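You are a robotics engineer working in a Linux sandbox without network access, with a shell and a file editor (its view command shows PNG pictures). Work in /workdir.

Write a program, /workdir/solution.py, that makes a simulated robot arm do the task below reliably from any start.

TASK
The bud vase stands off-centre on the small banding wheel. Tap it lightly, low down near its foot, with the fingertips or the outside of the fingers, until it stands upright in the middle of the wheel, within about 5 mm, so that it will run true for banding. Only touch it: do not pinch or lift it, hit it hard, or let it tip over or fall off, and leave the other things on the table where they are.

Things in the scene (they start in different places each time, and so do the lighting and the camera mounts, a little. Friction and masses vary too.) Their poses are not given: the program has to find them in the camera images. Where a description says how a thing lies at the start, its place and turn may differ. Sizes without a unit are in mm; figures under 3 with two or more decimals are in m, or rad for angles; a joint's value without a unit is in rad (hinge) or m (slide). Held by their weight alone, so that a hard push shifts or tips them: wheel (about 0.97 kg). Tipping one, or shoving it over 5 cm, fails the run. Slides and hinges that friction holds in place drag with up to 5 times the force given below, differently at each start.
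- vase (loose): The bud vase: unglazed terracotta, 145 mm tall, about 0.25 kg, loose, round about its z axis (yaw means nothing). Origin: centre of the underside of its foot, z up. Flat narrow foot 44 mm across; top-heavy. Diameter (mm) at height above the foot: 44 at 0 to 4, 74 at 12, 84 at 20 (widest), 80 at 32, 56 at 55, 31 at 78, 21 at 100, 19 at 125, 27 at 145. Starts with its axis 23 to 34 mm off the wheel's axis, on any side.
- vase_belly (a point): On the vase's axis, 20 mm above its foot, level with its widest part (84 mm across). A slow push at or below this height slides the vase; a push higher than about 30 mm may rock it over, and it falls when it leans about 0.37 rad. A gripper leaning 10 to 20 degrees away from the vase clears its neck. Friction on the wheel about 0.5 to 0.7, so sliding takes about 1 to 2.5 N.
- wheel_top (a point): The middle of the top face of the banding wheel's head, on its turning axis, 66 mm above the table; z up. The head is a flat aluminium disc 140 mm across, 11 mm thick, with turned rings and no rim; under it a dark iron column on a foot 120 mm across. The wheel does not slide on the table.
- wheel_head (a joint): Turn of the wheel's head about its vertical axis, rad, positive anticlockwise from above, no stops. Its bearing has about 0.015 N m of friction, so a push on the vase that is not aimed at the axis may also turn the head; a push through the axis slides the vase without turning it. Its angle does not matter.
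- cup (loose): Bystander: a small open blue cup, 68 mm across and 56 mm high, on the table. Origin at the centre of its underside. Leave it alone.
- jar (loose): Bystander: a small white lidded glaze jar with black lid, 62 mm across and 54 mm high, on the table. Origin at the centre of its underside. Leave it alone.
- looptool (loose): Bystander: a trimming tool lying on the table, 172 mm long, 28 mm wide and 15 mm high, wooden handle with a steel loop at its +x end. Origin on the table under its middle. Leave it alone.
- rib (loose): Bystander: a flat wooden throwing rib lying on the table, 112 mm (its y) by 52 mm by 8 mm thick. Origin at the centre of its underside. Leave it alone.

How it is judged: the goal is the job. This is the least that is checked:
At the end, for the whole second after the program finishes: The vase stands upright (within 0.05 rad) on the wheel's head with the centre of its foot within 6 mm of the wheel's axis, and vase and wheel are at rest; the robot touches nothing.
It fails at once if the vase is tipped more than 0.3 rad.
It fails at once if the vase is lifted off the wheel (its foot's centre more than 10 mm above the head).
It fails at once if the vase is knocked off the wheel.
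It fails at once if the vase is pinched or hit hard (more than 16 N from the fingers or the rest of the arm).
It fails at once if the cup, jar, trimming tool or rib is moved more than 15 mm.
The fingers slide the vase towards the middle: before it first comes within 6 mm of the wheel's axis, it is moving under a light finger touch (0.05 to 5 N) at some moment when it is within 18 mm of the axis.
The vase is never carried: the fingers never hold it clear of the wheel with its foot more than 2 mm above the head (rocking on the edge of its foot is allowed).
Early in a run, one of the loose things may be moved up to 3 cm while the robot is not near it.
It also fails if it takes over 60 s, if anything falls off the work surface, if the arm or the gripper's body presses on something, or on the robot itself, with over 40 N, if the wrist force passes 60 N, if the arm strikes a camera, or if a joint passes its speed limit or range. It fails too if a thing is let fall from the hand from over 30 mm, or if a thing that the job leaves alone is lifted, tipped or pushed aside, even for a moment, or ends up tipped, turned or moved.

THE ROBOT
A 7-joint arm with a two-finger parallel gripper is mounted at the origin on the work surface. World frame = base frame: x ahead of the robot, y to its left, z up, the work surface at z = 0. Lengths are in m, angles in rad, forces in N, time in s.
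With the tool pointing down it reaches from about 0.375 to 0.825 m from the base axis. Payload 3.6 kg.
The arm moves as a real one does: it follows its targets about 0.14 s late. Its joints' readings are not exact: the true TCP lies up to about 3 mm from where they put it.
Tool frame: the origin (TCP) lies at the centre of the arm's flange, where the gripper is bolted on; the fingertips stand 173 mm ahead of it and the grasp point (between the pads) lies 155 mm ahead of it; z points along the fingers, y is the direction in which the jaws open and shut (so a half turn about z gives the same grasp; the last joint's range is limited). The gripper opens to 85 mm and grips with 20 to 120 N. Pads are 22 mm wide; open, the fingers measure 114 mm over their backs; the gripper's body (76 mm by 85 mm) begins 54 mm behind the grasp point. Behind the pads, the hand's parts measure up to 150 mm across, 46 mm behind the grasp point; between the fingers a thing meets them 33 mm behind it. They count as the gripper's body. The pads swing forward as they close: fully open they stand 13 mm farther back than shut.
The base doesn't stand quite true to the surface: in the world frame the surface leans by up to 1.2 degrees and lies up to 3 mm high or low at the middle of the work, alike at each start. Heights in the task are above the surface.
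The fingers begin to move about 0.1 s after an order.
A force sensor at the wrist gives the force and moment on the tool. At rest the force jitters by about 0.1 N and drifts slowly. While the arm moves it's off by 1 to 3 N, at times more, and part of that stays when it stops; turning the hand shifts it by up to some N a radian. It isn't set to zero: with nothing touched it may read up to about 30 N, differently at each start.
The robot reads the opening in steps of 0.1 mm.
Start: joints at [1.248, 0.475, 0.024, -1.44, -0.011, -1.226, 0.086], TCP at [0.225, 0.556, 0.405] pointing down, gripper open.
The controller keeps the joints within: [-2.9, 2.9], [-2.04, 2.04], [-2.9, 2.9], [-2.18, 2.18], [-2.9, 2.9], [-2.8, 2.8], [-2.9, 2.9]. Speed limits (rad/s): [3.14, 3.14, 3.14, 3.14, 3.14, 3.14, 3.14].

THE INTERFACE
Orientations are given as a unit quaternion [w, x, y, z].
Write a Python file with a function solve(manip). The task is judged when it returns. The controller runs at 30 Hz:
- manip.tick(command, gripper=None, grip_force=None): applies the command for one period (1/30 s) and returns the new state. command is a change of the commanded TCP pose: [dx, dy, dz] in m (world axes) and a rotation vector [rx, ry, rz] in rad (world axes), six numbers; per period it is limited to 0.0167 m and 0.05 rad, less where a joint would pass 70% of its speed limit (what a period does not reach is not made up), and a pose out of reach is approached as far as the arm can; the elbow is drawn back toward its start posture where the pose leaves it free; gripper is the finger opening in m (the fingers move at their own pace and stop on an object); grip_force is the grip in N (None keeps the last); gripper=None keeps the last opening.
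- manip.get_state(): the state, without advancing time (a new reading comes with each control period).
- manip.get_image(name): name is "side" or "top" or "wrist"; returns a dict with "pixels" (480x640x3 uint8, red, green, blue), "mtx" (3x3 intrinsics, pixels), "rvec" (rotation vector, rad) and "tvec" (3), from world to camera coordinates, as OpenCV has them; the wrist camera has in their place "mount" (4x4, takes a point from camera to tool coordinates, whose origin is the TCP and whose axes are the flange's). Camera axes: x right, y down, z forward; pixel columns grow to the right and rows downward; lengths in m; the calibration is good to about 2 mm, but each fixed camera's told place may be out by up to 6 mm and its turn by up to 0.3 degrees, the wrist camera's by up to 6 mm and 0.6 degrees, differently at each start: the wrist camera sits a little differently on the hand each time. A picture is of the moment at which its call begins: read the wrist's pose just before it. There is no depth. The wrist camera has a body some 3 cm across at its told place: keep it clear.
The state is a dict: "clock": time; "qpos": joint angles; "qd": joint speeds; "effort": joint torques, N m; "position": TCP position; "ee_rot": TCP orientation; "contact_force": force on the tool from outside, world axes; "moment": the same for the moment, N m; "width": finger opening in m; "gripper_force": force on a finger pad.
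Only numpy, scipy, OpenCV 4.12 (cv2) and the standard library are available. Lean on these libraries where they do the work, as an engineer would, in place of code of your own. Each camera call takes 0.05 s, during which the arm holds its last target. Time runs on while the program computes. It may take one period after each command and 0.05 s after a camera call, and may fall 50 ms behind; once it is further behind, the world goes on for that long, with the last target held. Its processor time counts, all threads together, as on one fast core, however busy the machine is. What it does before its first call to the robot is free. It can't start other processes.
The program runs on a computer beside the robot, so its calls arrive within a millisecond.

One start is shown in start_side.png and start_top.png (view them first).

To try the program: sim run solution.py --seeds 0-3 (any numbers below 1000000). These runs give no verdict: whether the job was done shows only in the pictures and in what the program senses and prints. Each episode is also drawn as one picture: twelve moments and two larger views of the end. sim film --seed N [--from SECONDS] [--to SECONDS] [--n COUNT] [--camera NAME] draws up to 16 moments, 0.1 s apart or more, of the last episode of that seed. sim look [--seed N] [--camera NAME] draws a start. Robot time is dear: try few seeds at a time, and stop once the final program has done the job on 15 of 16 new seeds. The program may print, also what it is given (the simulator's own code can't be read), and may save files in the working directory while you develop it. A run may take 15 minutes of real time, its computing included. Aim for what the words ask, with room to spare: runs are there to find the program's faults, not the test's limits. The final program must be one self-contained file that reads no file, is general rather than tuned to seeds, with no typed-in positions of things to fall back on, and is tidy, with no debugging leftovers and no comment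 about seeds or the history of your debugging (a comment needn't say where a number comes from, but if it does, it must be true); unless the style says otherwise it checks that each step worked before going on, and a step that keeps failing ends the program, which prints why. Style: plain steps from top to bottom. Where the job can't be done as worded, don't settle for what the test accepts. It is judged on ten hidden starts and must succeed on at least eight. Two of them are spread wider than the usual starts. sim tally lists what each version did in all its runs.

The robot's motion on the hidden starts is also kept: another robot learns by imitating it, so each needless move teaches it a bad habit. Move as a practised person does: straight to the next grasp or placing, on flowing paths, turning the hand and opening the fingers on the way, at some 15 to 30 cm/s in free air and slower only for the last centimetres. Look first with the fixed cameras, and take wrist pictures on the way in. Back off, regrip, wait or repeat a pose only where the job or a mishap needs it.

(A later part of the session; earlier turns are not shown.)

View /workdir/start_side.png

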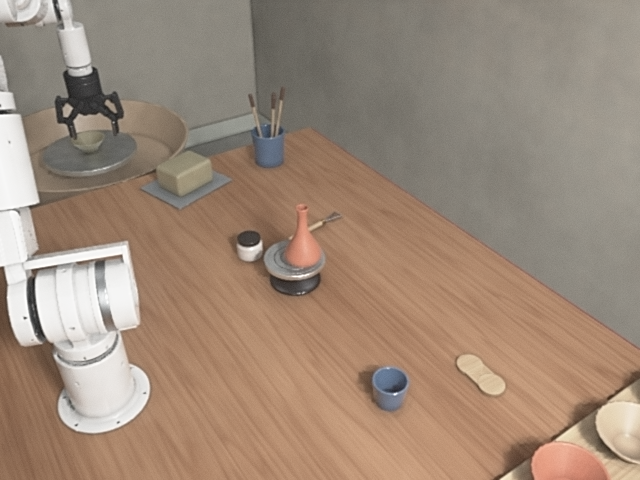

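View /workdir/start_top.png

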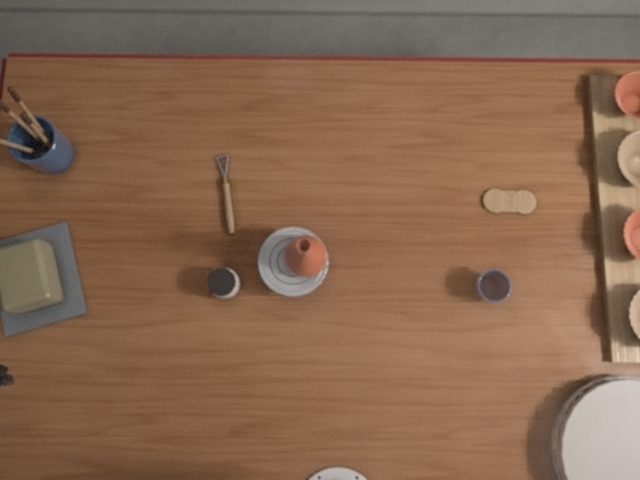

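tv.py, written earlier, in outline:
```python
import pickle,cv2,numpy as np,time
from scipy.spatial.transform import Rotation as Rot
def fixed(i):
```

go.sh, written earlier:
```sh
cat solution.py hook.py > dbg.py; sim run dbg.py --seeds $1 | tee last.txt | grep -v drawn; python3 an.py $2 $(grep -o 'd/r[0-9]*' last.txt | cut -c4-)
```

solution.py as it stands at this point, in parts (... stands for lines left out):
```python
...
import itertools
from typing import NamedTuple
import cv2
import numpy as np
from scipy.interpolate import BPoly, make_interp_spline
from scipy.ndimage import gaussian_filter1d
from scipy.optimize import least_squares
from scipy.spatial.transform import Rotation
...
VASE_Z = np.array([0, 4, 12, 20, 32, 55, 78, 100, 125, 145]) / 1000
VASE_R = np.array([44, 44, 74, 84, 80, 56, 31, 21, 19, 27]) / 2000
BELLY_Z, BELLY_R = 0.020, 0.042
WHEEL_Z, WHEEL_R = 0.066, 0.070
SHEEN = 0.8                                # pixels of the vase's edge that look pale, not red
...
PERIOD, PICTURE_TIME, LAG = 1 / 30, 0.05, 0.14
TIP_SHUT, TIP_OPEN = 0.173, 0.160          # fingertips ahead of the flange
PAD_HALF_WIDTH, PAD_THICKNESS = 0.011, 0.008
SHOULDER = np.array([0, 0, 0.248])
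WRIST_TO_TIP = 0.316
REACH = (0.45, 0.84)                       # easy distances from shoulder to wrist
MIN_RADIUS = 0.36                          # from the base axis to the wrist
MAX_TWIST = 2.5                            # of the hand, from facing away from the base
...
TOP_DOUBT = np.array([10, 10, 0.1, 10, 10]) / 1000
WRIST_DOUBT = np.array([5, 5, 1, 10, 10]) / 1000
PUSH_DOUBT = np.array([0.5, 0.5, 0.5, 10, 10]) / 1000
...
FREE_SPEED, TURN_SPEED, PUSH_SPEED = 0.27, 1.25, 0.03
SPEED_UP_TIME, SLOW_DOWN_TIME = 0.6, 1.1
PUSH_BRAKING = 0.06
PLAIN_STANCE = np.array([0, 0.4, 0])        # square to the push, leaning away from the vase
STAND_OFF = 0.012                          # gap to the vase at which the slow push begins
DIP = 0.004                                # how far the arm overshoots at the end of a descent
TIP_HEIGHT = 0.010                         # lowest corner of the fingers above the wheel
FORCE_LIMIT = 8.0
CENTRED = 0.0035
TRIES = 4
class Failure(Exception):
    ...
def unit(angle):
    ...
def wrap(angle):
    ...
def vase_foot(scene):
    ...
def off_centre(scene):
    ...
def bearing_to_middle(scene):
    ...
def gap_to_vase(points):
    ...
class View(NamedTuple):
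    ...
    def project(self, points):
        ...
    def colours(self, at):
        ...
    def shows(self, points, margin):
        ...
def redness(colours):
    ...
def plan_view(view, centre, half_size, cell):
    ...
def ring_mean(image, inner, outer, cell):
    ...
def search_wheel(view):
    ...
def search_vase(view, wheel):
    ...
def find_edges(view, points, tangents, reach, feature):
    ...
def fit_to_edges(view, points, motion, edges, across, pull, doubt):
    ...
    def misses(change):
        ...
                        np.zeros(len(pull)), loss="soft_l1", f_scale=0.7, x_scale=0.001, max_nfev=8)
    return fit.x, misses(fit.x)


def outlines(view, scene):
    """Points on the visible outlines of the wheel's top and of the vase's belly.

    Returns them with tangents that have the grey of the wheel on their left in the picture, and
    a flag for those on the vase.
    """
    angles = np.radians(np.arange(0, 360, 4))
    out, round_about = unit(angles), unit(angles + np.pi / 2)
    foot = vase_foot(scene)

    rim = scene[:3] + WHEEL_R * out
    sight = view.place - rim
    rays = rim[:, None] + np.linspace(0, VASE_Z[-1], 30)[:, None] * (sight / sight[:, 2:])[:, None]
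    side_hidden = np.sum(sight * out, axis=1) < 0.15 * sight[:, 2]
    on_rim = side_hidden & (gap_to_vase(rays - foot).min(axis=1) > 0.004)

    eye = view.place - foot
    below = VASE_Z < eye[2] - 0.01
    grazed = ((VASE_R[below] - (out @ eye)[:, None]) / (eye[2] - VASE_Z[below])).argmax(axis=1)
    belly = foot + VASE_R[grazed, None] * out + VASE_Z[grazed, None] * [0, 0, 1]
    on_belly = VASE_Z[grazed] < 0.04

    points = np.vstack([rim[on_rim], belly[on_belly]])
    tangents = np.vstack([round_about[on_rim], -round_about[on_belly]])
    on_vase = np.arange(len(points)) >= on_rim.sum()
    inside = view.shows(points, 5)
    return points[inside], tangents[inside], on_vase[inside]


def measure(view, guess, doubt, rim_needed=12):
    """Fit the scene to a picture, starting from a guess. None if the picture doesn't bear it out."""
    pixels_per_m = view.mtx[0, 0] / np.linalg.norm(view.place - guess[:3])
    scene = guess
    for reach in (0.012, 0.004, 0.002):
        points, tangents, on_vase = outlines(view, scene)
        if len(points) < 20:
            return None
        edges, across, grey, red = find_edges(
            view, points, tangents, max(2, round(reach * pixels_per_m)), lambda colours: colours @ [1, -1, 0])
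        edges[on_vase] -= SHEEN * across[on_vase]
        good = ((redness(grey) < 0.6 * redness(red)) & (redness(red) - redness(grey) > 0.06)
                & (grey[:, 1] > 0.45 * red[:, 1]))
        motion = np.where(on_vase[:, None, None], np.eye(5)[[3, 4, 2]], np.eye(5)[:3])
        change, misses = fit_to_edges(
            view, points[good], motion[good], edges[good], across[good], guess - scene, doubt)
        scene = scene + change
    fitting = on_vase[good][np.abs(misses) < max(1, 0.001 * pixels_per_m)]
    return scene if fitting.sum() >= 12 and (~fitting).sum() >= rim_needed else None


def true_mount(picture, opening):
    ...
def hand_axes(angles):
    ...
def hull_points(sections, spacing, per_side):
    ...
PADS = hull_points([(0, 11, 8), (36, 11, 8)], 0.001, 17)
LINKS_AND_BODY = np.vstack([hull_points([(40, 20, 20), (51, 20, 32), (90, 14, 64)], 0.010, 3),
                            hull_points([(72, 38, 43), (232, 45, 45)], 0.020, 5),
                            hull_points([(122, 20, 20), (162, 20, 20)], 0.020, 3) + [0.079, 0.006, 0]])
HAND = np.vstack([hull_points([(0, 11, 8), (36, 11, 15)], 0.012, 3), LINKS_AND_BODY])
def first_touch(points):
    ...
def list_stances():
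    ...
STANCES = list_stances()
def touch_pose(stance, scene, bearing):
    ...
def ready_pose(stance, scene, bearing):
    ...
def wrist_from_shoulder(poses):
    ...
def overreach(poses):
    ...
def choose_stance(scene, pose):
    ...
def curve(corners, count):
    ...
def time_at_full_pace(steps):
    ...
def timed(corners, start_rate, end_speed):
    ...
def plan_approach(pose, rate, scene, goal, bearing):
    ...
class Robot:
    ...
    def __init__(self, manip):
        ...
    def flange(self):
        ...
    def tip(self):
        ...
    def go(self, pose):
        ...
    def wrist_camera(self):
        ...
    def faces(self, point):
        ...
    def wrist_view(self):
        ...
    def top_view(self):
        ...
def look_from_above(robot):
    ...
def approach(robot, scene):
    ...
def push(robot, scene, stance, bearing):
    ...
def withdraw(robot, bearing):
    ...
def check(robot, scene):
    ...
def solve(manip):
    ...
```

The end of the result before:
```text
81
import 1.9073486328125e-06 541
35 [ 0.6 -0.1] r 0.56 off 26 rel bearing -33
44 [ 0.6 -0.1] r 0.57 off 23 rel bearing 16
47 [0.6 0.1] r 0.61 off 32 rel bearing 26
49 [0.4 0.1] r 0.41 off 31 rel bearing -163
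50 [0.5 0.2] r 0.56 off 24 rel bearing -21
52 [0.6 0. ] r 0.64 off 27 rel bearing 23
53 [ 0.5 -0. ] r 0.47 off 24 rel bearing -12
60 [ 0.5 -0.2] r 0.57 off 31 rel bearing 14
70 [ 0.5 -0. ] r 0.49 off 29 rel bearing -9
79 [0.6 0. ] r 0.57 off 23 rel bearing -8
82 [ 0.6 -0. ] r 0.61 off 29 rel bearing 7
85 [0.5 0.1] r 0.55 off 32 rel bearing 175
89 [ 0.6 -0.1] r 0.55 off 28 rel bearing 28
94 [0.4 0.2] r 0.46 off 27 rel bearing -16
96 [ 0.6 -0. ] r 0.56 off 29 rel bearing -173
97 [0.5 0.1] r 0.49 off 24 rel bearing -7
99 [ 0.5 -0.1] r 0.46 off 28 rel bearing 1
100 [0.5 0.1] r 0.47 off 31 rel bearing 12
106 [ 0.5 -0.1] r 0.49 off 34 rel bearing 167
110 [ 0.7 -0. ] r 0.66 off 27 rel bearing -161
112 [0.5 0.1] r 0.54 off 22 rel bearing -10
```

```bash
cd /workdir; bash go.sh 94,99,100,110,19 v
```

View /workdir/pics/w.png

```text
seed 94: ran (6.8 s)
  peaks (forces smoothed over 0.04 s; joint_speed as a share of its limit): {'wrist_N': 1.5, 'joint_speed': 0.43}
  printed:
    The vase stands 0.0 mm from the wheel's axis.
    d/r8355.pkl [('plan', 0, [0.0, 20.0, -50.0]), ('push', 2.7, [0.0, 20.0, -50.0])] t 5.3
seed 99: ran (12.1 s)
  peaks (forces smoothed over 0.04 s; joint_speed as a share of its limit): {'wrist_N': 2.21, 'joint_speed': 0.32}
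  printed:
    The vase stands 28.2 mm from the wheel's axis.
    The vase stands 28.2 mm from the wheel's axis.
    The vase stands 28.0 mm from the wheel's axis.
    The vase stands 28.1 mm from the wheel's axis.
    Stopped: the vase is still off centre after 4 pushes.
    d/r9554.pkl [('plan', 0, [-10.0, 0.0, 60.0]), ('plan', 4.7, [-10.0, 0.0, 60.0]), ('plan', 6.7, [-10.0, 0.0, 60.0]), ('plan', 8.6, [-10.0, 0.0, 60.0])] t 10.6
seed 100: ran (7.67 s)
  peaks (forces smoothed over 0.04 s; joint_speed as a share of its limit): {'wrist_N': 2.47, 'joint_speed': 0.39}
  printed:
    The vase stands 1.6 mm from the wheel's axis.
    d/r9496.pkl [('plan', 0, [10.0, 30.0, 45.0]), ('push', 3.3, [10.0, 30.0, 45.0])] t 6.2
seed 110: ran (8.58 s)
  peaks (forces smoothed over 0.04 s; joint_speed as a share of its limit): {'wrist_N': 1.87, 'joint_speed': 0.31}
  printed:
    The vase stands 1.0 mm from the wheel's axis.
    d/r1232.pkl [('plan', 0, [30.0, 25.0, 10.0]), ('push', 4.4, [30.0, 25.0, 10.0])] t 7.1
seed 19: ran (7.27 s)
  peaks (forces smoothed over 0.04 s; joint_speed as a share of its limit): {'wrist_N': 1.28, 'joint_speed': 0.31}
  printed:
    The vase stands 0.4 mm from the wheel's axis.
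    d/r1969.pkl [('plan', 0, [10.0, 20.0, 5.0]), ('push', 3.1, [10.0, 20.0, 5.0])] t 5.8
5 run
import 0.6129796504974365 541
===== 8355
q range [1.25, 0.42, -0.55, -2.12, -0.48, -1.23, 0.09] [1.67, 0.86, 0.03, -1.44, -0.01, -0.88, 1.41] bearing 8 ev [('plan', 0), ('push', 2.67), ('pushed', 4.4)] maxdt 0.083
 0.00 top wheel [434.2 155.8  66. ] off [-25.2   0.7] tip-stance [-79.5 430.7 144.5] F [-0.3  1.  -0.3]
 0.97 top wheel [434.3 155.7  66. ] off [-25.1   0.7] tip-stance [-80.  344.7 118.9] F [-1.6  0.8 -0.2]
 1.48 wr  wheel [437.7 153.4  62.4] off [-26.   -0.2] tip-stance [-70.8 231.5  85.5] F [-0.2  1.6  1. ]
 1.87 wr  wheel [438.5 153.4  62.2] off [-26.1   0. ] tip-stance [-55.6 134.   55.1] F [ 0.6 -0.8  0.9]
 2.25 wr  None [438.5 153.4  62.2 412.5 151.4]
 2.67 wr  None [438.5 153.4  62.2 412.5 151.4]
 2.88 wr  wheel [437.8 154.3  62.7] off [-26.1   1.6] tip-stance [-11.7  -3.9   2.9] F [ 0.2  0.3 -0.2]
 3.10 wr  wheel [437.9 154.7  62.7] off [-26.3   1.4] tip-stance [-5.7 -0.5  1.8] F [0.6 0.  0.5]
 3.32 wr  wheel [438.  155.1  62.8] off [-26.1   0.7] tip-stance [-0.6  0.2  0.7] F [-0.2 -0.1  0.5]
 3.53 wr  wheel [437.9 154.9  62.7] off [-21.1   1. ] tip-stance [-0.5  0.9  0.2] F [-0.3  0.3  0.3]
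 3.75 wr  wheel [437.8 155.   62.5] off [-16.7   1. ] tip-stance [-0.4  3.1 -0. ] F [-0.8  1.1  0.7]
 3.97 wr  wheel [437.8 154.9  62.3] off [-11.7   0.5] tip-stance [-0.4  3.  -0. ] F [-0.8  0.3  0.5]
 4.18 wr  wheel [437.8 154.9  62. ] off [-6.3 -0. ] tip-stance [-0.4  2.9  0.4] F [-0.2 -0.2 -0.2]
 4.40 wr  wheel [437.7 154.9  62. ] off [-2.3 -0.3] tip-stance [-0.5  2.9  0.4] F [-0.2  0.1 -0.5]
 5.35 wr  wheel [437.6 154.7  62.3] off [-0. -0.] tip-stance [-21.8   2.1  38.9] F [0.4 0.3 0.1]
end top [-0.4 -0.2]
end side [1.4 1.2]
speed [0, 2, 3, 7, 9, 11, 11, 13, 16, 18, 20, 19, 19, 17, 23, 26, 26, 25, 25, 26, 22, 27, 29, 28, 28, 25, 24, 22, 20, 19, 15, 14, 13, 11, 8, 6, 3, 3, 3, 5, 4, 2, 2, 2, 2, 3, 2, 2, 2, 2, 3, 2, 3, 2, 1, 1, 0, 0, 4, 8, 10, 12, 11, 10, 7, 6, 4, 3, 1]
===== 9554
q range [-0.77, 0.06, -0.53, -2.03, -0.01, -1.6, -1.27] [1.25, 0.77, 0.03, -1.44, 1.03, -1.22, 0.09] bearing -8 ev [('plan', 0), ('plan', 4.7), ('plan', 6.67), ('plan', 8.63)] maxdt 0.133
 0.00 top wheel [467.8 -85.5  66. ] off [-28.1   0. ] tip-stance [-255.2  599.9  147.1] F [0. 0. 0.]
 0.97 top wheel [467.9 -85.4  66. ] off [-28.2  -0.1] tip-stance [-213.5  493.   179.9] F [ 0.5 -0.3  0.2]
 1.85 top wheel [467.9 -85.4  66. ] off [-28.1  -0.1] tip-stance [-136.1  271.9  209.7] F [-0.1  0.3  0.2]
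 3.03 wr  None [467.9 -85.4  66.  439.9 -85.4]
 3.45 wr  None [467.9 -85.4  66.  441.9 -85.4]
 4.70 wr  None [467.8 -85.5  66.  437.8 -85.5]
 4.70 top wheel [467.9 -85.4  66. ] off [-28.2  -0. ] tip-stance [-31.5  -0.9  41.7] F [0.1 2.3 0.9]
 5.17 wr  None [467.9 -85.4  66.  439.9 -85.4]
 5.58 wr  None [467.9 -85.4  66.  439.9 -87.4]
 6.67 wr  None [467.9 -85.4  66.  437.9 -85.4]
 6.67 top wheel [467.9 -85.4  66. ] off [-28.2  -0.1] tip-stance [-32.3  -0.7  43.1] F [0.2 2.4 0.9]
 7.13 wr  None [467.9 -85.4  66.  439.9 -85.4]
 7.55 wr  None [467.9 -85.4  66.  439.9 -87.4]
 8.63 wr  None [467.9 -85.4  66.  437.9 -85.4]
 8.63 top wheel [467.7 -85.4  66. ] off [-28.  -0.] tip-stance [-32.5  -1.2  43.4] F [0.1 2.  1.1]
 9.10 wr  None [467.7 -85.4  66.  439.7 -85.4]
 9.52 wr  None [467.7 -85.4  66.  441.7 -87.4]
10.60 wr  None [467.7 -85.4  66.  437.7 -85.4]
10.60 top wheel [467.8 -85.4  66.1] off [-28.1  -0.1] tip-stance [-32.6  -0.8  43.4] F [0.2 2.1 0.7]
end top [-28.   -0.1]
end side None
speed [0, 1, 3, 6, 10, 13, 15, 18, 21, 23, 25, 26, 26, 25, 27, 28, 27, 27, 26, 27, 28, 26, 26, 26, 26, 27, 22, 20, 32, 28, 28, 27, 26, 26, 26, 26, 27, 27, 26, 26, 26, 25, 24, 20, 20, 18, 16, 15, 11, 11, 9, 7, 5, 2, 2, 5, 7, 9, 11, 11, 9, 7, 6, 4, 3, 1, 0, 1, 2, 6, 9, 13, 8, 13, 13, 12, 11, 7, 6, 4, 2, 3, 6, 8, 11, 11, 10, 8, 7, 5, 3, 2, 0, 1, 2, 4, 8, 10, 11, 12, 13, 13, 11, 10, 7, 5, 3, 2, 4, 7, 9, 11, 10, 9, 7, 6, 4, 2, 1, 0, 1, 2, 5, 8, 12, 10, 13, 15, 13, 10, 7, 6, 4, 2, 3, 6, 7, 11, 11, 10, 8, 7, 5, 3, 2]
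===== 9496
q range [-0.41, 0.08, -0.43, -1.96, -0.01, -1.46, -1.85] [1.25, 0.69, 0.03, -1.44, 0.94, -1.06, 0.09] bearing 16 ev [('plan', 0), ('push', 3.33), ('pushed', 5.32)] maxdt 0.083
 0.00 top wheel [476.4  42.1  66. ] off [-30.4  -1.3] tip-stance [-19.9 562.4 143.6] F [-0.1 -1.5  2.2]
 0.97 top wheel [476.3  41.9  66. ] off [-30.3  -1.1] tip-stance [-18.9 443.1 163.3] F [-0.6 -1.3  1.3]
 1.85 top wheel [476.5  41.8  66. ] off [-30.   -1.3] tip-stance [-20.8 206.3 170.3] F [-1.1 -0.8  0.1]
 2.63 wr  wheel [481.4  48.5  60.8] off [-31.2  -1.8] tip-stance [-27.2   9.9 105.3] F [-0.8 -0.9  0.8]
 3.05 wr  wheel [481.5  50.8  59.6] off [-31.4   0. ] tip-stance [-19.9 -18.5  37.4] F [-1.  -2.3  1.3]
 3.50 wr  wheel [481.5  50.6  60.7] off [-31.4   0.2] tip-stance [-9.8 -1.9  1.5] F [-0.4 -0.8  0.8]
 3.72 wr  wheel [481.5  50.5  60.9] off [-31.4   0.2] tip-stance [-5.1  0.4 -1.8] F [-1.4 -0.9  1. ]
 3.93 wr  wheel [481.4  50.5  61.1] off [-31.5   0.2] tip-stance [-0.6  1.4 -2.4] F [-0.7 -0.3  0.7]
 4.15 wr  wheel [481.4  50.3  61.3] off [-27.9   0.3] tip-stance [ 0.5  1.8 -1.3] F [-1.6 -0.6  0.6]
 4.37 wr  wheel [481.1  50.3  61.6] off [-21.4  -0.2] tip-stance [ 0.6  1.  -0.5] F [-1.7 -1.   0.2]
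 4.58 wr  wheel [481.   50.3  61.7] off [-16.4  -0.3] tip-stance [ 0.6  0.6 -0.3] F [-1.5 -1.1 -0.2]
 4.80 wr  wheel [480.9  50.4  61.7] off [-11.5  -0.4] tip-stance [ 0.6  0.3 -0.2] F [-1.5 -0.6  0.9]
 5.02 wr  wheel [480.9  50.5  61.7] off [-6.7 -0.5] tip-stance [ 0.6  0.1 -0.1] F [-2.  -0.7  0.2]
 5.23 wr  wheel [480.6  50.3  62.1] off [-2.2 -0.4] tip-stance [ 0.6  0.2 -0.5] F [-1.8 -0.9  0.4]
 6.22 wr  wheel [480.8  50.4  61.9] off [-1.  -1.2] tip-stance [-19.2   1.6  38.6] F [-0.7 -0.5  1.2]
end top [-0.9 -2.2]
end side None
speed [0, 1, 3, 7, 10, 13, 15, 18, 21, 24, 26, 26, 27, 26, 26, 27, 26, 27, 27, 27, 29, 27, 27, 27, 27, 29, 23, 20, 31, 29, 28, 27, 27, 27, 25, 24, 22, 18, 19, 18, 16, 15, 11, 11, 9, 7, 5, 4, 2, 2, 2, 2, 2, 1, 3, 4, 3, 3, 2, 2, 3, 2, 2, 2, 2, 2, 1, 2, 1, 0, 2, 5, 7, 10, 11, 10, 9, 7, 6, 4, 2, 1]
===== 1232
q range [0.25, 0.39, -0.57, -1.7, -0.26, -1.58, 0.09] [1.25, 1.24, 0.03, -0.57, 0.08, -0.87, 2.47] bearing -162 ev [('plan', 0), ('push', 4.37), ('pushed', 6.23)] maxdt 0.083
 0.00 top wheel [671.1 -37.8  66. ] off [-26.2   1.1] tip-stance [ 328.9 -706.4  148.1] F [-2.2  6.  -0.5]
 0.97 top wheel [670.9 -37.8  66. ] off [-26.7   1.1] tip-stance [ 279.9 -613.5  140.5] F [-0.6  6.5 -0.9]
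 1.85 top wheel [670.8 -37.6  66. ] off [-26.6   1.3] tip-stance [ 188.5 -433.4  123.2] F [ 0.9  5.7 -0.1]
 2.77 top wheel [671.3 -37.8  66. ] off [-26.3   0.9] tip-stance [  95.4 -250.    95.8] F [ 1.7  3.3 -2.4]
 3.18 wr  wheel [685.5 -43.3  63.8] off [-26.9  -0.4] tip-stance [  65.5 -174.1   83.3] F [ 2.6  0.7 -2.7]
 3.60 wr  wheel [683.7 -42.7  63.6] off [-26.9   0.3] tip-stance [ 14.5 -86.8  60.5] F [ 1.7  1.  -1.2]
 4.02 wr  wheel [682.1 -42.3  62.4] off [-27.3  -0. ] tip-stance [-14.4 -16.1  32.3] F [ 0.2  1.1 -0.7]
 4.53 wr  wheel [681.9 -42.1  62.5] off [-27.3  -0.1] tip-stance [-12.7   0.2  -3.2] F [-0.2  0.7 -1.8]
 4.75 wr  wheel [682.  -42.1  62.4] off [-27.4  -0. ] tip-stance [-8.  -2.1 -1.6] F [-0.4  0.8 -1.2]
 4.97 wr  wheel [682.  -42.1  62.2] off [-27.3  -0.1] tip-stance [-2.8 -2.1 -0.4] F [-0.5  0.3 -1.4]
 5.18 wr  wheel [682.  -42.   62.1] off [-25.3  -0.1] tip-stance [ 0.4 -1.8 -0.1] F [-1.1  0.7 -1.3]
 5.40 wr  wheel [682.  -42.1  62.1] off [-20.3   0.2] tip-stance [ 0.6 -2.1 -0. ] F [-0.8  0.8 -1. ]
 5.62 wr  wheel [682.  -42.1  62.1] off [-14.9   0.3] tip-stance [ 0.5 -1.6 -0. ] F [-1.6  0.8 -0.7]
 5.83 wr  wheel [682.  -42.1  62. ] off [-9.6  0.6] tip-stance [ 0.6 -0.6  0. ] F [-1.   1.  -0.5]
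 6.05 wr  wheel [682.  -42.1  61.9] off [-5.   0.6] tip-stance [ 0.7 -0.1  0.1] F [-1.2  0.7 -0.4]
 7.13 wr  wheel [681.9 -42.1  62.1] off [-0.8  0.6] tip-stance [-19.4  -0.4  36.8] F [ 0.   0.7 -1.3]
end top [-1.8  1.3]
end side [-2.4  0.3]
speed [0, 1, 4, 6, 9, 11, 13, 16, 18, 20, 22, 23, 23, 22, 23, 24, 24, 23, 23, 23, 22, 22, 23, 23, 23, 23, 22, 23, 23, 22, 22, 23, 23, 23, 23, 23, 23, 23, 24, 23, 23, 22, 22, 25, 24, 24, 25, 26, 26, 25, 24, 18, 17, 16, 14, 11, 9, 9, 5, 8, 8, 3, 2, 3, 3, 2, 3, 2, 2, 3, 2, 3, 2, 3, 3, 2, 3, 2, 2, 2, 1, 1, 0, 2, 6, 10, 9, 10, 9, 6, 4, 3, 4, 4, 3]
===== 1969
q range [0.11, 0.2, -0.25, -2.02, -0.01, -1.23, -1.3] [1.25, 0.48, 0.03, -1.44, 0.68, -0.6, 0.09] bearing 30 ev [('plan', 0), ('push', 3.07), ('pushed', 4.92)] maxdt 0.083
 0.00 top wheel [571.4 102.1  66. ] off [-23.9  -0.2] tip-stance [ -1.1 563.5 149.6] F [-0.4  0.7  0.2]
 0.97 top wheel [571.5 102.1  66. ] off [-24.2  -0.3] tip-stance [ -5.9 442.8 137.4] F [1.1 1.1 0.3]
 1.85 top wheel [571.4 102.1  66. ] off [-24.1  -0.3] tip-stance [-18.4 205.5 102.2] F [-0.6  0.  -0.3]
 2.23 wr  wheel [573.1  94.7  58.4] off [-26.5  -1.9] tip-stance [-17.  116.5  87.6] F [-0.1  1.   0.9]
 2.65 wr  wheel [572.6  94.4  61. ] off [-25.8   0. ] tip-stance [-24.   20.9  44.6] F [ 0.3 -0.7 -0.3]
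 3.07 wr  wheel [571.8  96.2  60.1] off [-26.  -0.] tip-stance [-13.   -7.4   8.1] F [0. 0. 0.]
 3.28 wr  wheel [571.6  96.1  60.4] off [-25.9  -0.1] tip-stance [-8.4 -2.6  1.1] F [-0.2  1.1  0.1]
 3.50 wr  wheel [571.7  96.   60.6] off [-26.3  -0. ] tip-stance [-5.   1.4 -2.3] F [-0.5  0.3  0.5]
 3.72 wr  wheel [571.8  95.9  60.7] off [-26.2  -0.2] tip-stance [ 0.9  0.9 -1.8] F [-1.   1.4  0.5]
 3.93 wr  wheel [571.8  95.9  60.7] off [-21.3  -0.2] tip-stance [ 1.2  0.2 -1.3] F [-0.9  0.6 -0.7]
 4.15 wr  wheel [571.8  95.9  60.7] off [-16.2  -0.4] tip-stance [ 1.3 -0.  -0.7] F [-0.8  0.6 -0.5]
 4.37 wr  wheel [571.7  95.9  60.6] off [-11.3  -0.4] tip-stance [ 1.3 -0.2 -0.3] F [-0.9  0.3 -0.4]
 4.58 wr  wheel [571.6  95.9  60.5] off [-6.3 -0.4] tip-stance [ 1.3 -0.3 -0.1] F [-0.8  1.  -0.1]
 4.80 wr  wheel [571.5  95.9  60.4] off [-2.2 -0.4] tip-stance [1.3 0.2 0. ] F [-0.8  0.6 -0.5]
 5.82 wr  wheel [571.8  96.   60.5] off [ 0.4 -0. ] tip-stance [-21.   -0.7  38.5] F [-0.6  0.6  0.4]
end top [1.7 0.1]
end side [1.6 1.5]
speed [0, 1, 3, 8, 10, 13, 15, 18, 21, 24, 27, 26, 27, 27, 28, 27, 27, 27, 27, 27, 27, 27, 27, 27, 27, 26, 26, 26, 26, 26, 27, 27, 23, 24, 24, 20, 16, 13, 11, 9, 8, 6, 4, 4, 3, 2, 3, 3, 3, 2, 2, 3, 2, 3, 2, 2, 3, 2, 2, 2, 2, 2, 1, 0, 1, 4, 7, 10, 11, 11, 9, 7, 5, 4, 3, 2]
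```

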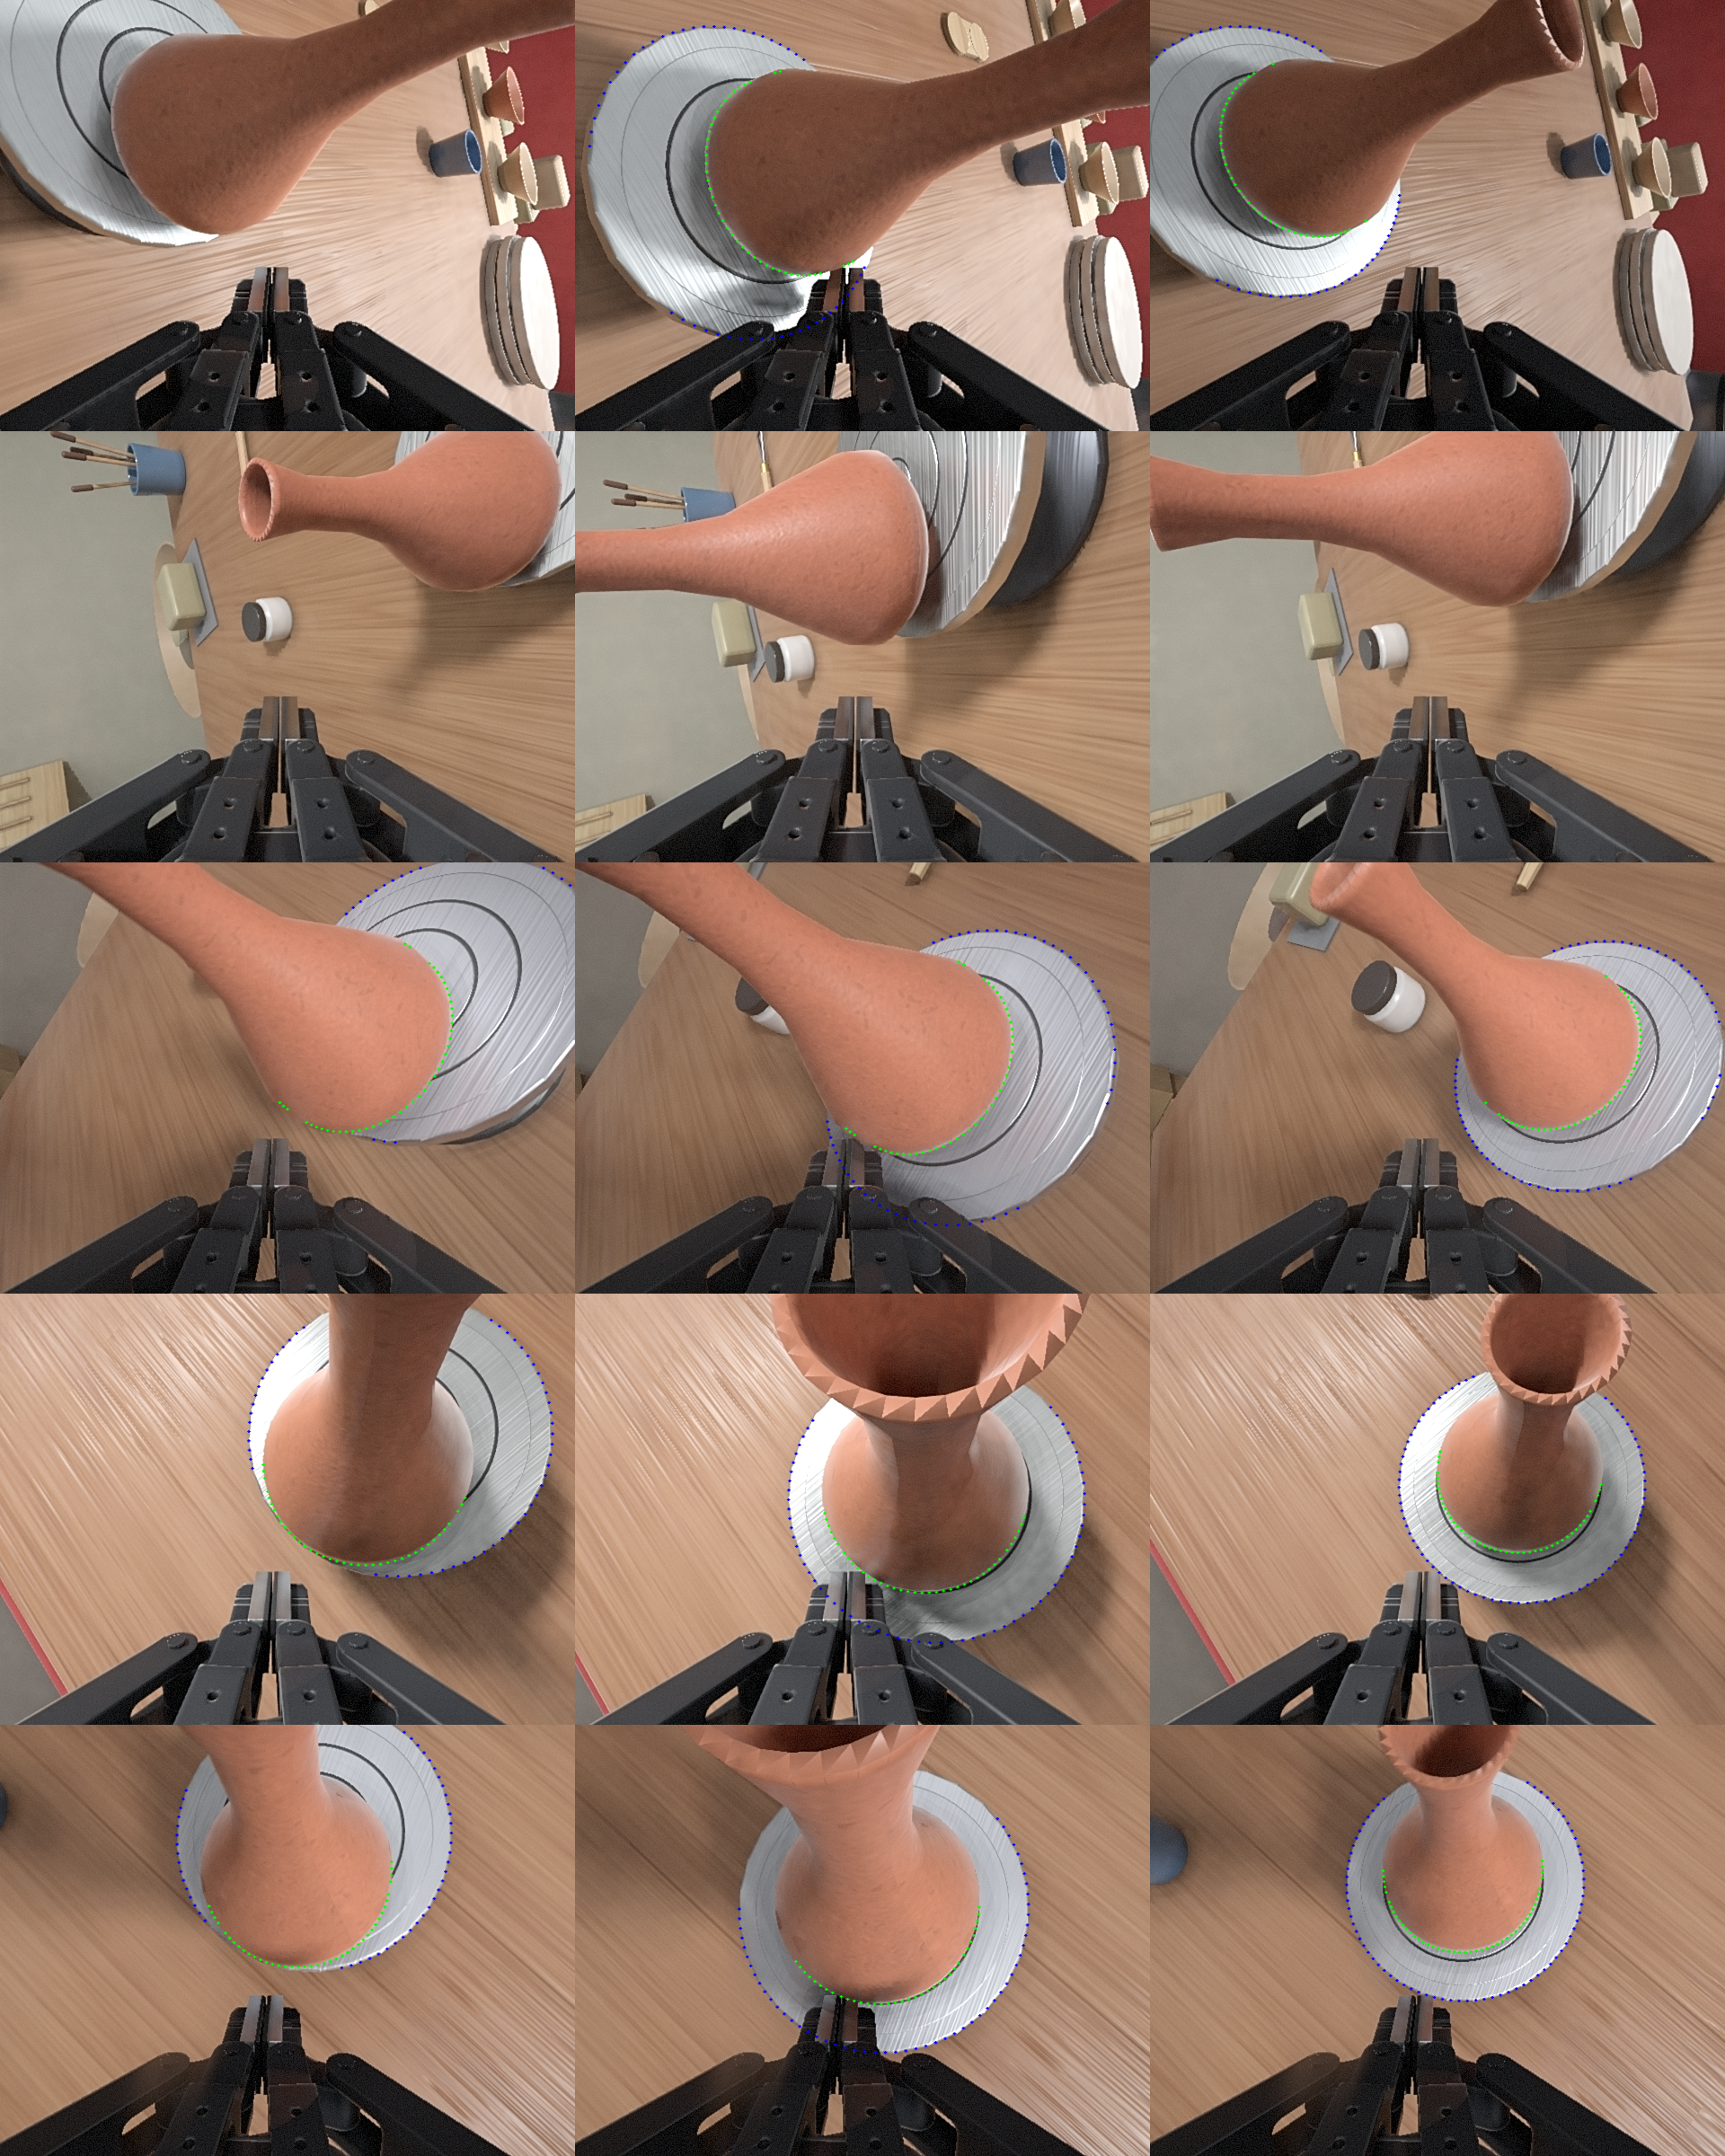

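```bash
cd /workdir; cp solution.py v2.py; python3 - <<'E'
s=open('solution.py').read()
def rep(a,b):
    global s
    assert s.count(a)==1,a
    s=s.replace(a,b)
rep("""    side_hidden = np.sum(sight * out, axis=1) < 0.15 * sight[:, 2]
    on_rim = side_hidden & (gap_to_vase(rays - foot).min(axis=1) > 0.004)
""","""    # Where the head's side shows as a thin strip, its upper and lower edges can't be told apart.
    side = np.sum(sight * out, axis=1) / sight[:, 2]
    on_rim = ((side < 0.15) | (side > 0.5)) & (gap_to_vase(rays - foot).min(axis=1) > 0.004)
""")
rep("""        good = ((redness(grey) < 0.6 * redness(red)) & (redness(red) - redness(grey) > 0.06)
                & (grey[:, 1] > 0.45 * red[:, 1]))""","""        good = ((on_vase | (redness(paler) < 0.5 * redness(redder)))
                & (redness(redder) - redness(paler) > 0.04) & (paler[:, 1] > 0.45 * redder[:, 1]))""")
rep("edges, across, grey, red = find_edges(","edges, across, paler, redder = find_edges(")
rep("tangents that have the grey of the wheel on their left in the picture, and\n    a flag","tangents that have the redder side on their right in the picture, and a\n    flag")
open('solution.py','w').write(s)
E
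cat > re.py.txt <<'E'
E
cat > replay.py <<'E'
import glob,sys
from tv import *
out=[]
for n in sorted(glob.glob('d/r*.pkl')):
    L=pickle.load(open(n,'rb'));print('==',n);sc=None
    tp=[(e[1]) for e in L['ev'] if e[0] in('push','pushed')] or [99,99];dev=[];rows=[]
    for j,(t,v,g,f) in enumerate(L['fits']):
        v=S.View(*v);top=v.place[2]>1
        if sc is None: r=S.measure(v,S.search_vase(v,S.search_wheel(v)),S.TOP_DOUBT)
        elif tp[0]<t<=tp[1]: r=S.measure(v,sc,S.PUSH_DOUBT,rim_needed=0)
        else: r=S.measure(v,S.search_vase(v,sc[:3]),S.TOP_DOUBT if top else S.WRIST_DOUBT)
        if r is not None: sc=r
        d=np.inf if r is None or f is None else abs((r[3:]-r[:2])-(f[3:]-f[:2])).max()
        if d>.0008 or j==0 or (n[3:7] in sys.argv):
            print(f'{t:.2f}','top' if top else 'wr ',None if r is None else (r[:3]*1e3,(r[3:]-r[:2])*1e3),'was',None if f is None else (f[3:]-f[:2])*1e3)
        if f is None and not top: out.append(overlay(v,r))
out=out[:9];out+=[out[0]*0]*(9-len(out))
cv2.imwrite('pics/w.png',np.vstack([np.hstack(out[i:i+3]) for i in (0,3,6)]))
E
rm re.py.txt; python3 replay.py 8355
```

View /workdir/pics/w.png

```text
import 0.5578045845031738 541
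== d/r0924.pkl
0.00 top (array([558.7, -85.8,  66. ]), array([21.4, 10.9])) was [21.2 10.8]
== d/r1176.pkl
0.00 top (array([448.7, -25.4,  66. ]), array([ -5.7, -24.3])) was [ -5.5 -24.2]
== d/r1232.pkl
0.00 top (array([671. , -37.8,  66. ]), array([25.7,  6.9])) was [25.3  7. ]
== d/r1321.pkl
0.00 top (array([648.2, -97.3,  66. ]), array([ 15.4, -18.7])) was [ 15.5 -18.6]
2.77 top None was None
== d/r1885.pkl
0.00 top (array([ 433.6, -110. ,   66. ]), array([-21.2, -19.3])) was [-20.8 -18.9]
== d/r1969.pkl
0.00 top (array([571.4, 102.2,  66. ]), array([-20.6, -12.2])) was [-20.6 -12.2]
== d/r3837.pkl
0.00 top (array([422.6, -97.2,  66. ]), array([28.7, -4. ])) was [28.2 -3.6]
2.93 wr  (array([423.4, -92.7,  67.5]), array([28. , -2.5])) was [26.4 -2.6]
3.83 wr  (array([420.4, -94. ,  65.7]), array([28.8, -2.7])) was None
4.05 wr  (array([420.2, -93.9,  65.6]), array([29. , -2.7])) was None
== d/r8355.pkl
0.00 top (array([434.3, 155.8,  66. ]), array([-25.1,  -2.8])) was [-25.1  -2.8]
0.97 top (array([434.4, 155.6,  66. ]), array([-25.1,  -2.7])) was [-25.   -2.7]
1.48 wr  (array([437.7, 154.4,  62.3]), array([-25.7,  -4.9])) was [-25.7  -3.7]
1.87 wr  (array([438.4, 154.5,  62.4]), array([-25.8,  -4.5])) was [-25.9  -3.6]
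2.25 wr  (array([438.4, 155. ,  62.7]), array([-26.2,  -3.7])) was None
2.67 wr  None was None
2.88 wr  (array([438. , 155.4,  63.2]), array([-26.3,  -2.9])) was [-26.1  -2. ]
3.10 wr  (array([438. , 155.5,  63.1]), array([-26.4,  -2.9])) was [-26.2  -2.2]
3.32 wr  (array([438. , 155.2,  62.9]), array([-26. ,  -2.9])) was [-26.   -2.8]
3.53 wr  (array([437.9, 154.9,  62.7]), array([-21. ,  -1.8])) was [-21.   -1.9]
3.75 wr  (array([437.8, 155. ,  62.5]), array([-16.7,  -1.4])) was [-16.6  -1.3]
3.97 wr  (array([437.9, 154.9,  62.2]), array([-11.7,  -1.2])) was [-11.7  -1.1]
4.18 wr  (array([437.7, 154.9,  62.2]), array([-6. , -0.8])) was [-6.2 -0.9]
4.40 wr  (array([437.8, 154.9,  62. ]), array([-2.3, -0.6])) was [-2.3 -0.6]
5.35 wr  (array([437.6, 154.6,  62.3]), array([ 0., -0.])) was [-0. -0.]
== d/r9496.pkl
0.00 top (array([476.5,  42.2,  66. ]), array([-29.2,  -9.9])) was [-28.8  -9.6]
== d/r9535.pkl
0.00 top (array([451.7,  80.4,  66. ]), array([-18.7,  21.5])) was [-18.9  21.3]
== d/r9554.pkl
0.00 top (array([467.8, -85.5,  66. ]), array([-28.1,   4.1])) was [-27.8   4. ]
3.03 wr  None was None
3.45 wr  (array([469.7, -90.3,  66.7]), array([-28.8,   4.1])) was None
4.70 wr  None was None
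5.17 wr  (array([469.7, -90.8,  67.4]), array([-28.8,   4.1])) was None
5.58 wr  (array([469.7, -91.2,  67.2]), array([-28.9,   5. ])) was None
6.67 wr  None was None
7.13 wr  (array([469.7, -91.3,  68.1]), array([-28.9,   4.1])) was None
7.55 wr  (array([469.7, -90.7,  66.9]), array([-28.7,   5.1])) was None
8.63 wr  None was None
9.10 wr  (array([469.8, -90.7,  67.3]), array([-28.9,   4.2])) was None
9.52 wr  (array([469.9, -90.6,  66.6]), array([-28.7,   5.2])) was None
10.60 wr  None was None
```

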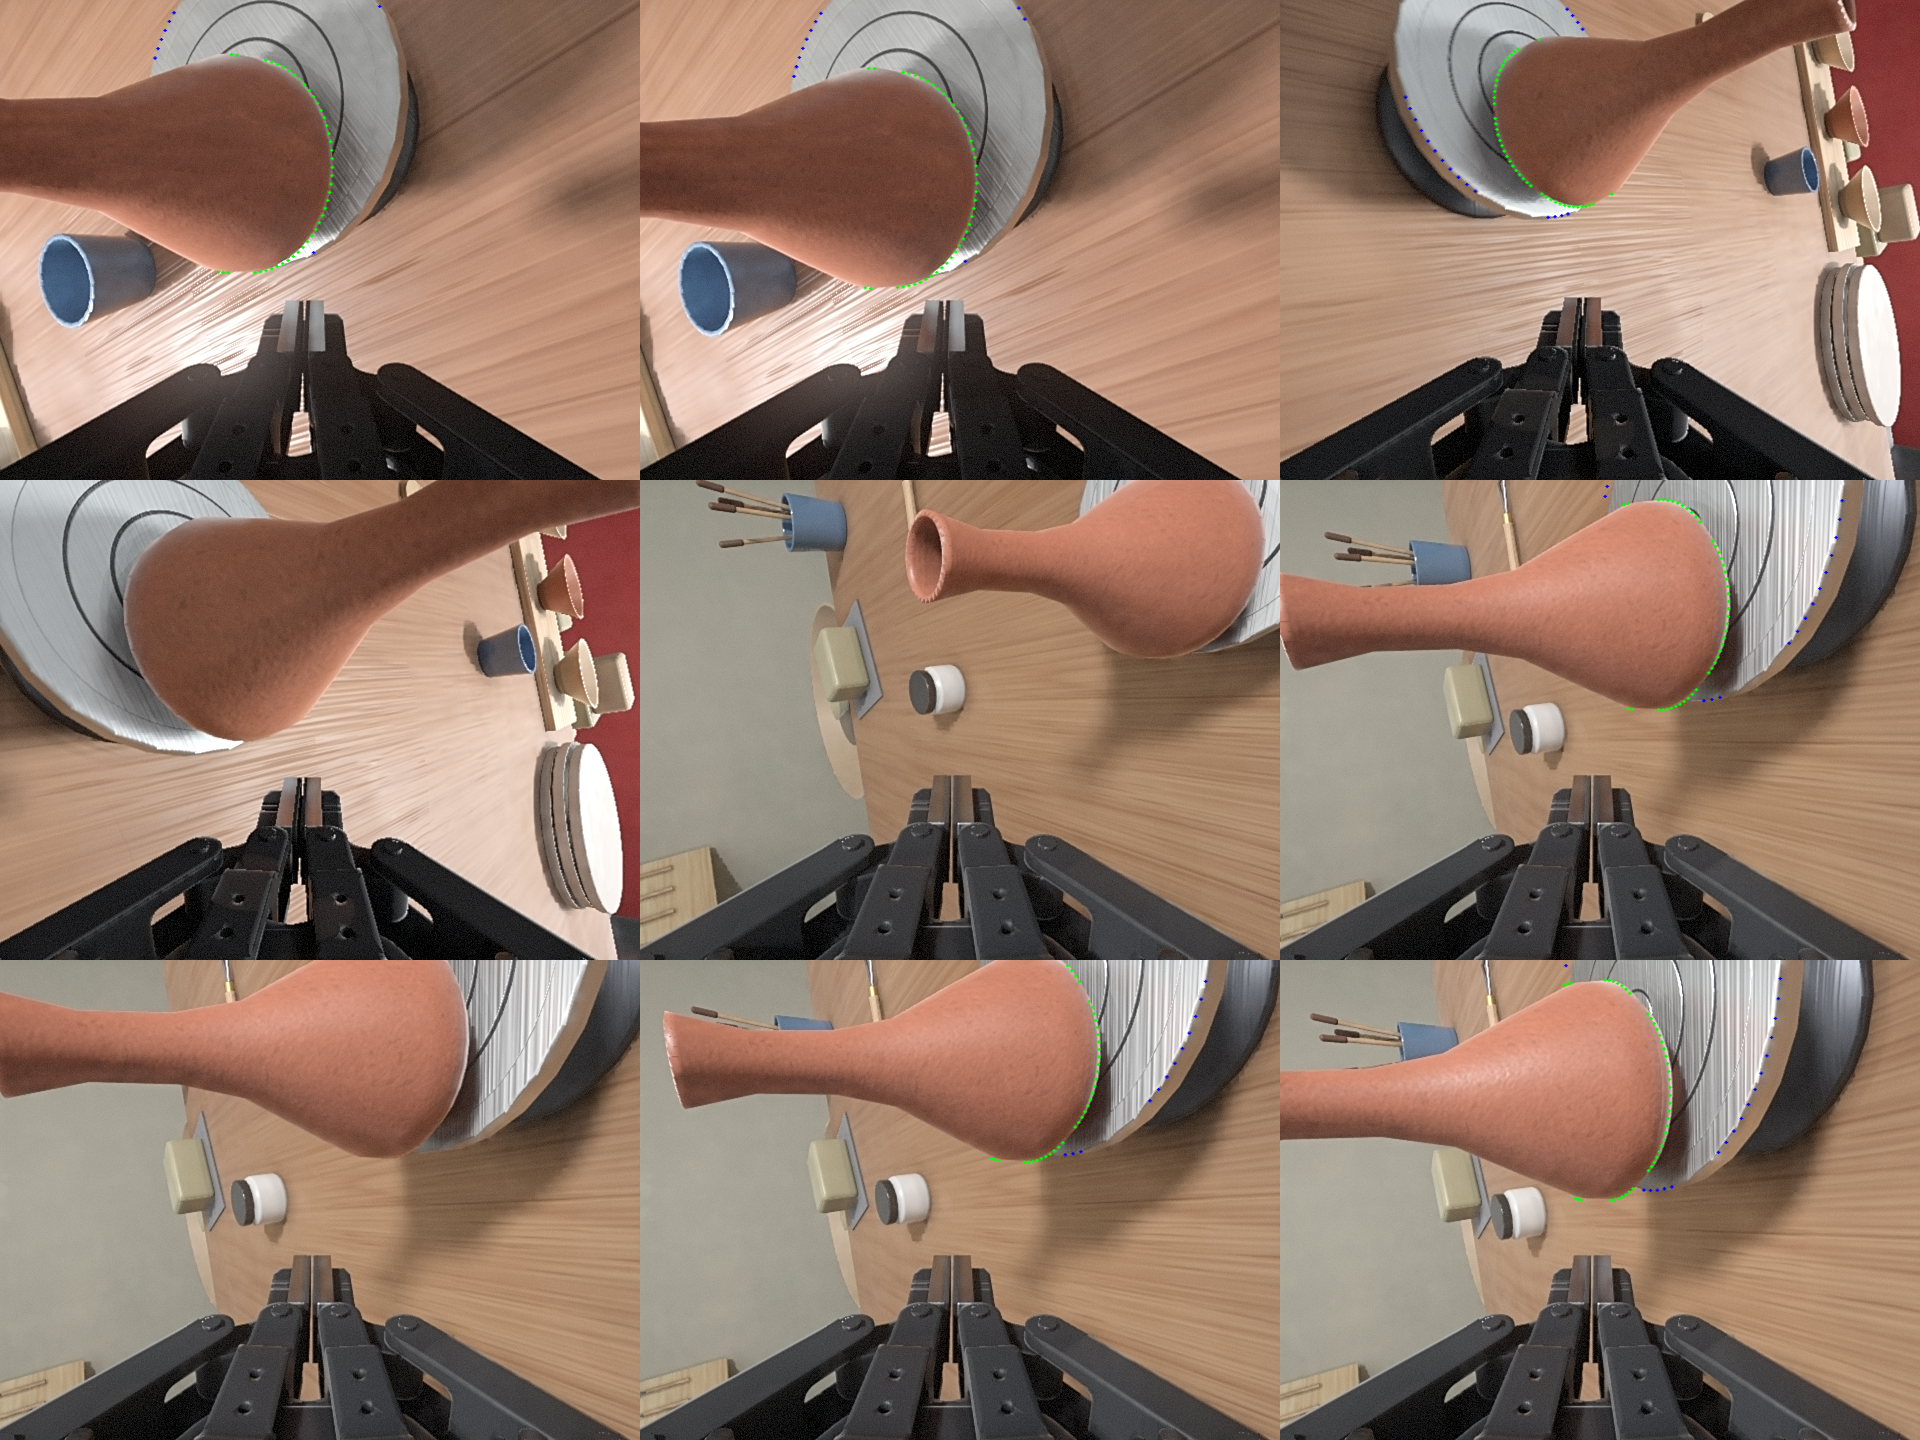

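```bash
cd /workdir; cat > fr.py <<'E'
import glob,re
from tv import *
src=open('solution.py').read().replace("    return scene if fitting.sum()","    STAT.append((fitting.sum(),on_vase.sum(),(~fitting).sum(),(~on_vase).sum()))\n    return scene if fitting.sum()")
G={'STAT':[]};exec(src,G)
for n in sorted(glob.glob('d/r*.pkl')):
    L=pickle.load(open(n,'rb'));row=[]
    for t,v,g,f in L['fits']:
        v=S.View(*v);G['STAT'].clear();G['measure'](v,g,S.TOP_DOUBT if v.place[2]>1 else S.WRIST_DOUBT)
        row.append(('T' if v.place[2]>1 else '')+('%d/%d,%d/%d'%G['STAT'][0] if G['STAT'] else 'few'))
    print(n,' '.join(row))
    Q=np.array([s['qpos'] for s,_ in L['ticks']]);i=Q[:,3].argmin();s=L['ticks'][i][0];w=s['position']-Rot.from_quat(np.roll(s['ee_rot'],-1)).apply([0,0,.143])-S.SHOULDER
    print('     q4 %.2f reach %.3f az %.0f'%(Q[i,3],np.linalg.norm(w),np.degrees(np.arctan2(w[1],w[0]))))
E
python3 fr.py
```

```text
import 0.6286273002624512 541
d/r0924.pkl T67/70,53/59 T69/70,55/59 T68/70,52/59 47/47,20/20 47/47,68/68 45/45,75/75 41/41,69/69 40/40,63/63 39/40,61/61 39/40,59/59 39/40,66/71 40/41,66/72 40/41,65/72 39/40,65/73 33/40,65/73 37/40,63/73 39/41,62/73 45/46,72/77
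     q4 -1.78 reach 0.545 az 43
d/r1176.pkl T90/90,73/78 T90/90,72/79 T90/90,72/78 61/76,69/73 57/58,81/81 46/47,75/75 39/40,59/59 38/40,56/56 35/40,53/53 35/40,62/67 34/40,60/67 35/40,62/69 35/40,63/70 32/40,65/72 46/47,74/77
     q4 -1.94 reach 0.474 az -27
d/r1232.pkl T59/62,44/47 T58/62,44/47 T58/62,44/46 T58/62,44/46 42/45,18/18 43/48,62/62 44/45,53/53 39/39,55/55 38/40,50/50 33/39,45/45 35/38,43/43 38/38,57/61 37/38,56/62 36/38,54/63 29/38,49/63 44/46,73/74
     q4 -1.70 reach 0.568 az 39
d/r1321.pkl T63/63,47/50 T63/63,48/50 T63/63,47/50 T10/67,0/55 76/86,71/77 49/49,72/72 42/43,67/67 40/41,55/55 40/40,55/55 40/40,58/58 38/41,68/73 34/41,69/74 33/41,67/75 29/41,65/74 30/41,66/75 41/45,72/78
     q4 -1.76 reach 0.555 az 34
d/r1885.pkl T68/83,67/74 T71/83,68/74 T71/83,69/74 54/57,67/67 56/60,75/75 43/46,59/59 41/42,41/41 39/41,40/40 33/41,44/44 31/41,52/52 34/41,54/54 35/41,63/64 36/41,69/74 32/41,69/75 32/41,68/74 29/41,67/75 26/41,67/75 29/41,68/76 42/46,76/78
     q4 -2.02 reach 0.445 az 10
d/r1969.pkl T88/88,79/85 T87/88,81/85 T88/88,78/85 37/48,35/36 45/48,56/57 40/41,48/48 32/39,46/46 30/37,40/40 25/36,29/29 34/36,40/40 34/36,46/51 33/36,45/52 33/36,49/55 34/36,48/55 45/46,72/72
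     q4 -2.02 reach 0.445 az 7
d/r3837.pkl T74/90,67/73 T80/90,69/73 T76/90,69/74 28/45,36/39 44/44,33/33 40/44,8/8 43/44,11/11 40/44,16/16 40/44,20/20 40/44,26/27 41/44,29/36 42/44,38/47 43/45,38/49 42/44,40/50 40/44,52/52
     q4 -1.74 reach 0.570 az 35
d/r8355.pkl T88/90,77/85 T89/90,77/85 46/46,55/55 43/45,44/45 42/43,19/19 44/44,8/8 41/44,9/9 42/44,12/12 36/44,16/16 39/44,23/23 40/44,32/33 40/44,39/45 42/44,36/50 41/44,34/51 42/43,48/48
     q4 -2.12 reach 0.441 az 56
d/r9496.pkl T90/90,68/75 T90/90,69/76 T73/90,61/76 42/49,29/32 44/44,31/34 37/44,16/17 39/44,20/20 36/44,28/28 38/44,34/34 35/44,43/45 35/44,44/50 37/44,40/51 36/44,38/54 37/44,32/54 41/43,60/60
     q4 -1.96 reach 0.446 az -2
d/r9535.pkl T87/90,71/77 T87/90,71/77 45/45,19/20 44/44,53/53 36/42,52/52 32/41,50/50 31/40,51/51 38/41,56/56 39/41,67/71 39/41,65/72 38/41,65/72 37/41,65/73 37/41,64/73 47/47,73/77
     q4 -2.02 reach 0.459 az 39
d/r9554.pkl T88/90,68/79 T89/90,68/79 T88/90,68/79 33/35,7/7 40/45,12/15 28/33,11/11 T88/90,66/79 31/37,12/12 39/45,16/18 26/33,11/11 T90/90,67/79 31/36,12/12 38/45,17/19 27/33,11/11 T87/90,65/79 31/36,12/12 42/45,17/18 27/33,11/11 T90/90,64/79
     q4 -2.03 reach 0.428 az -51
```

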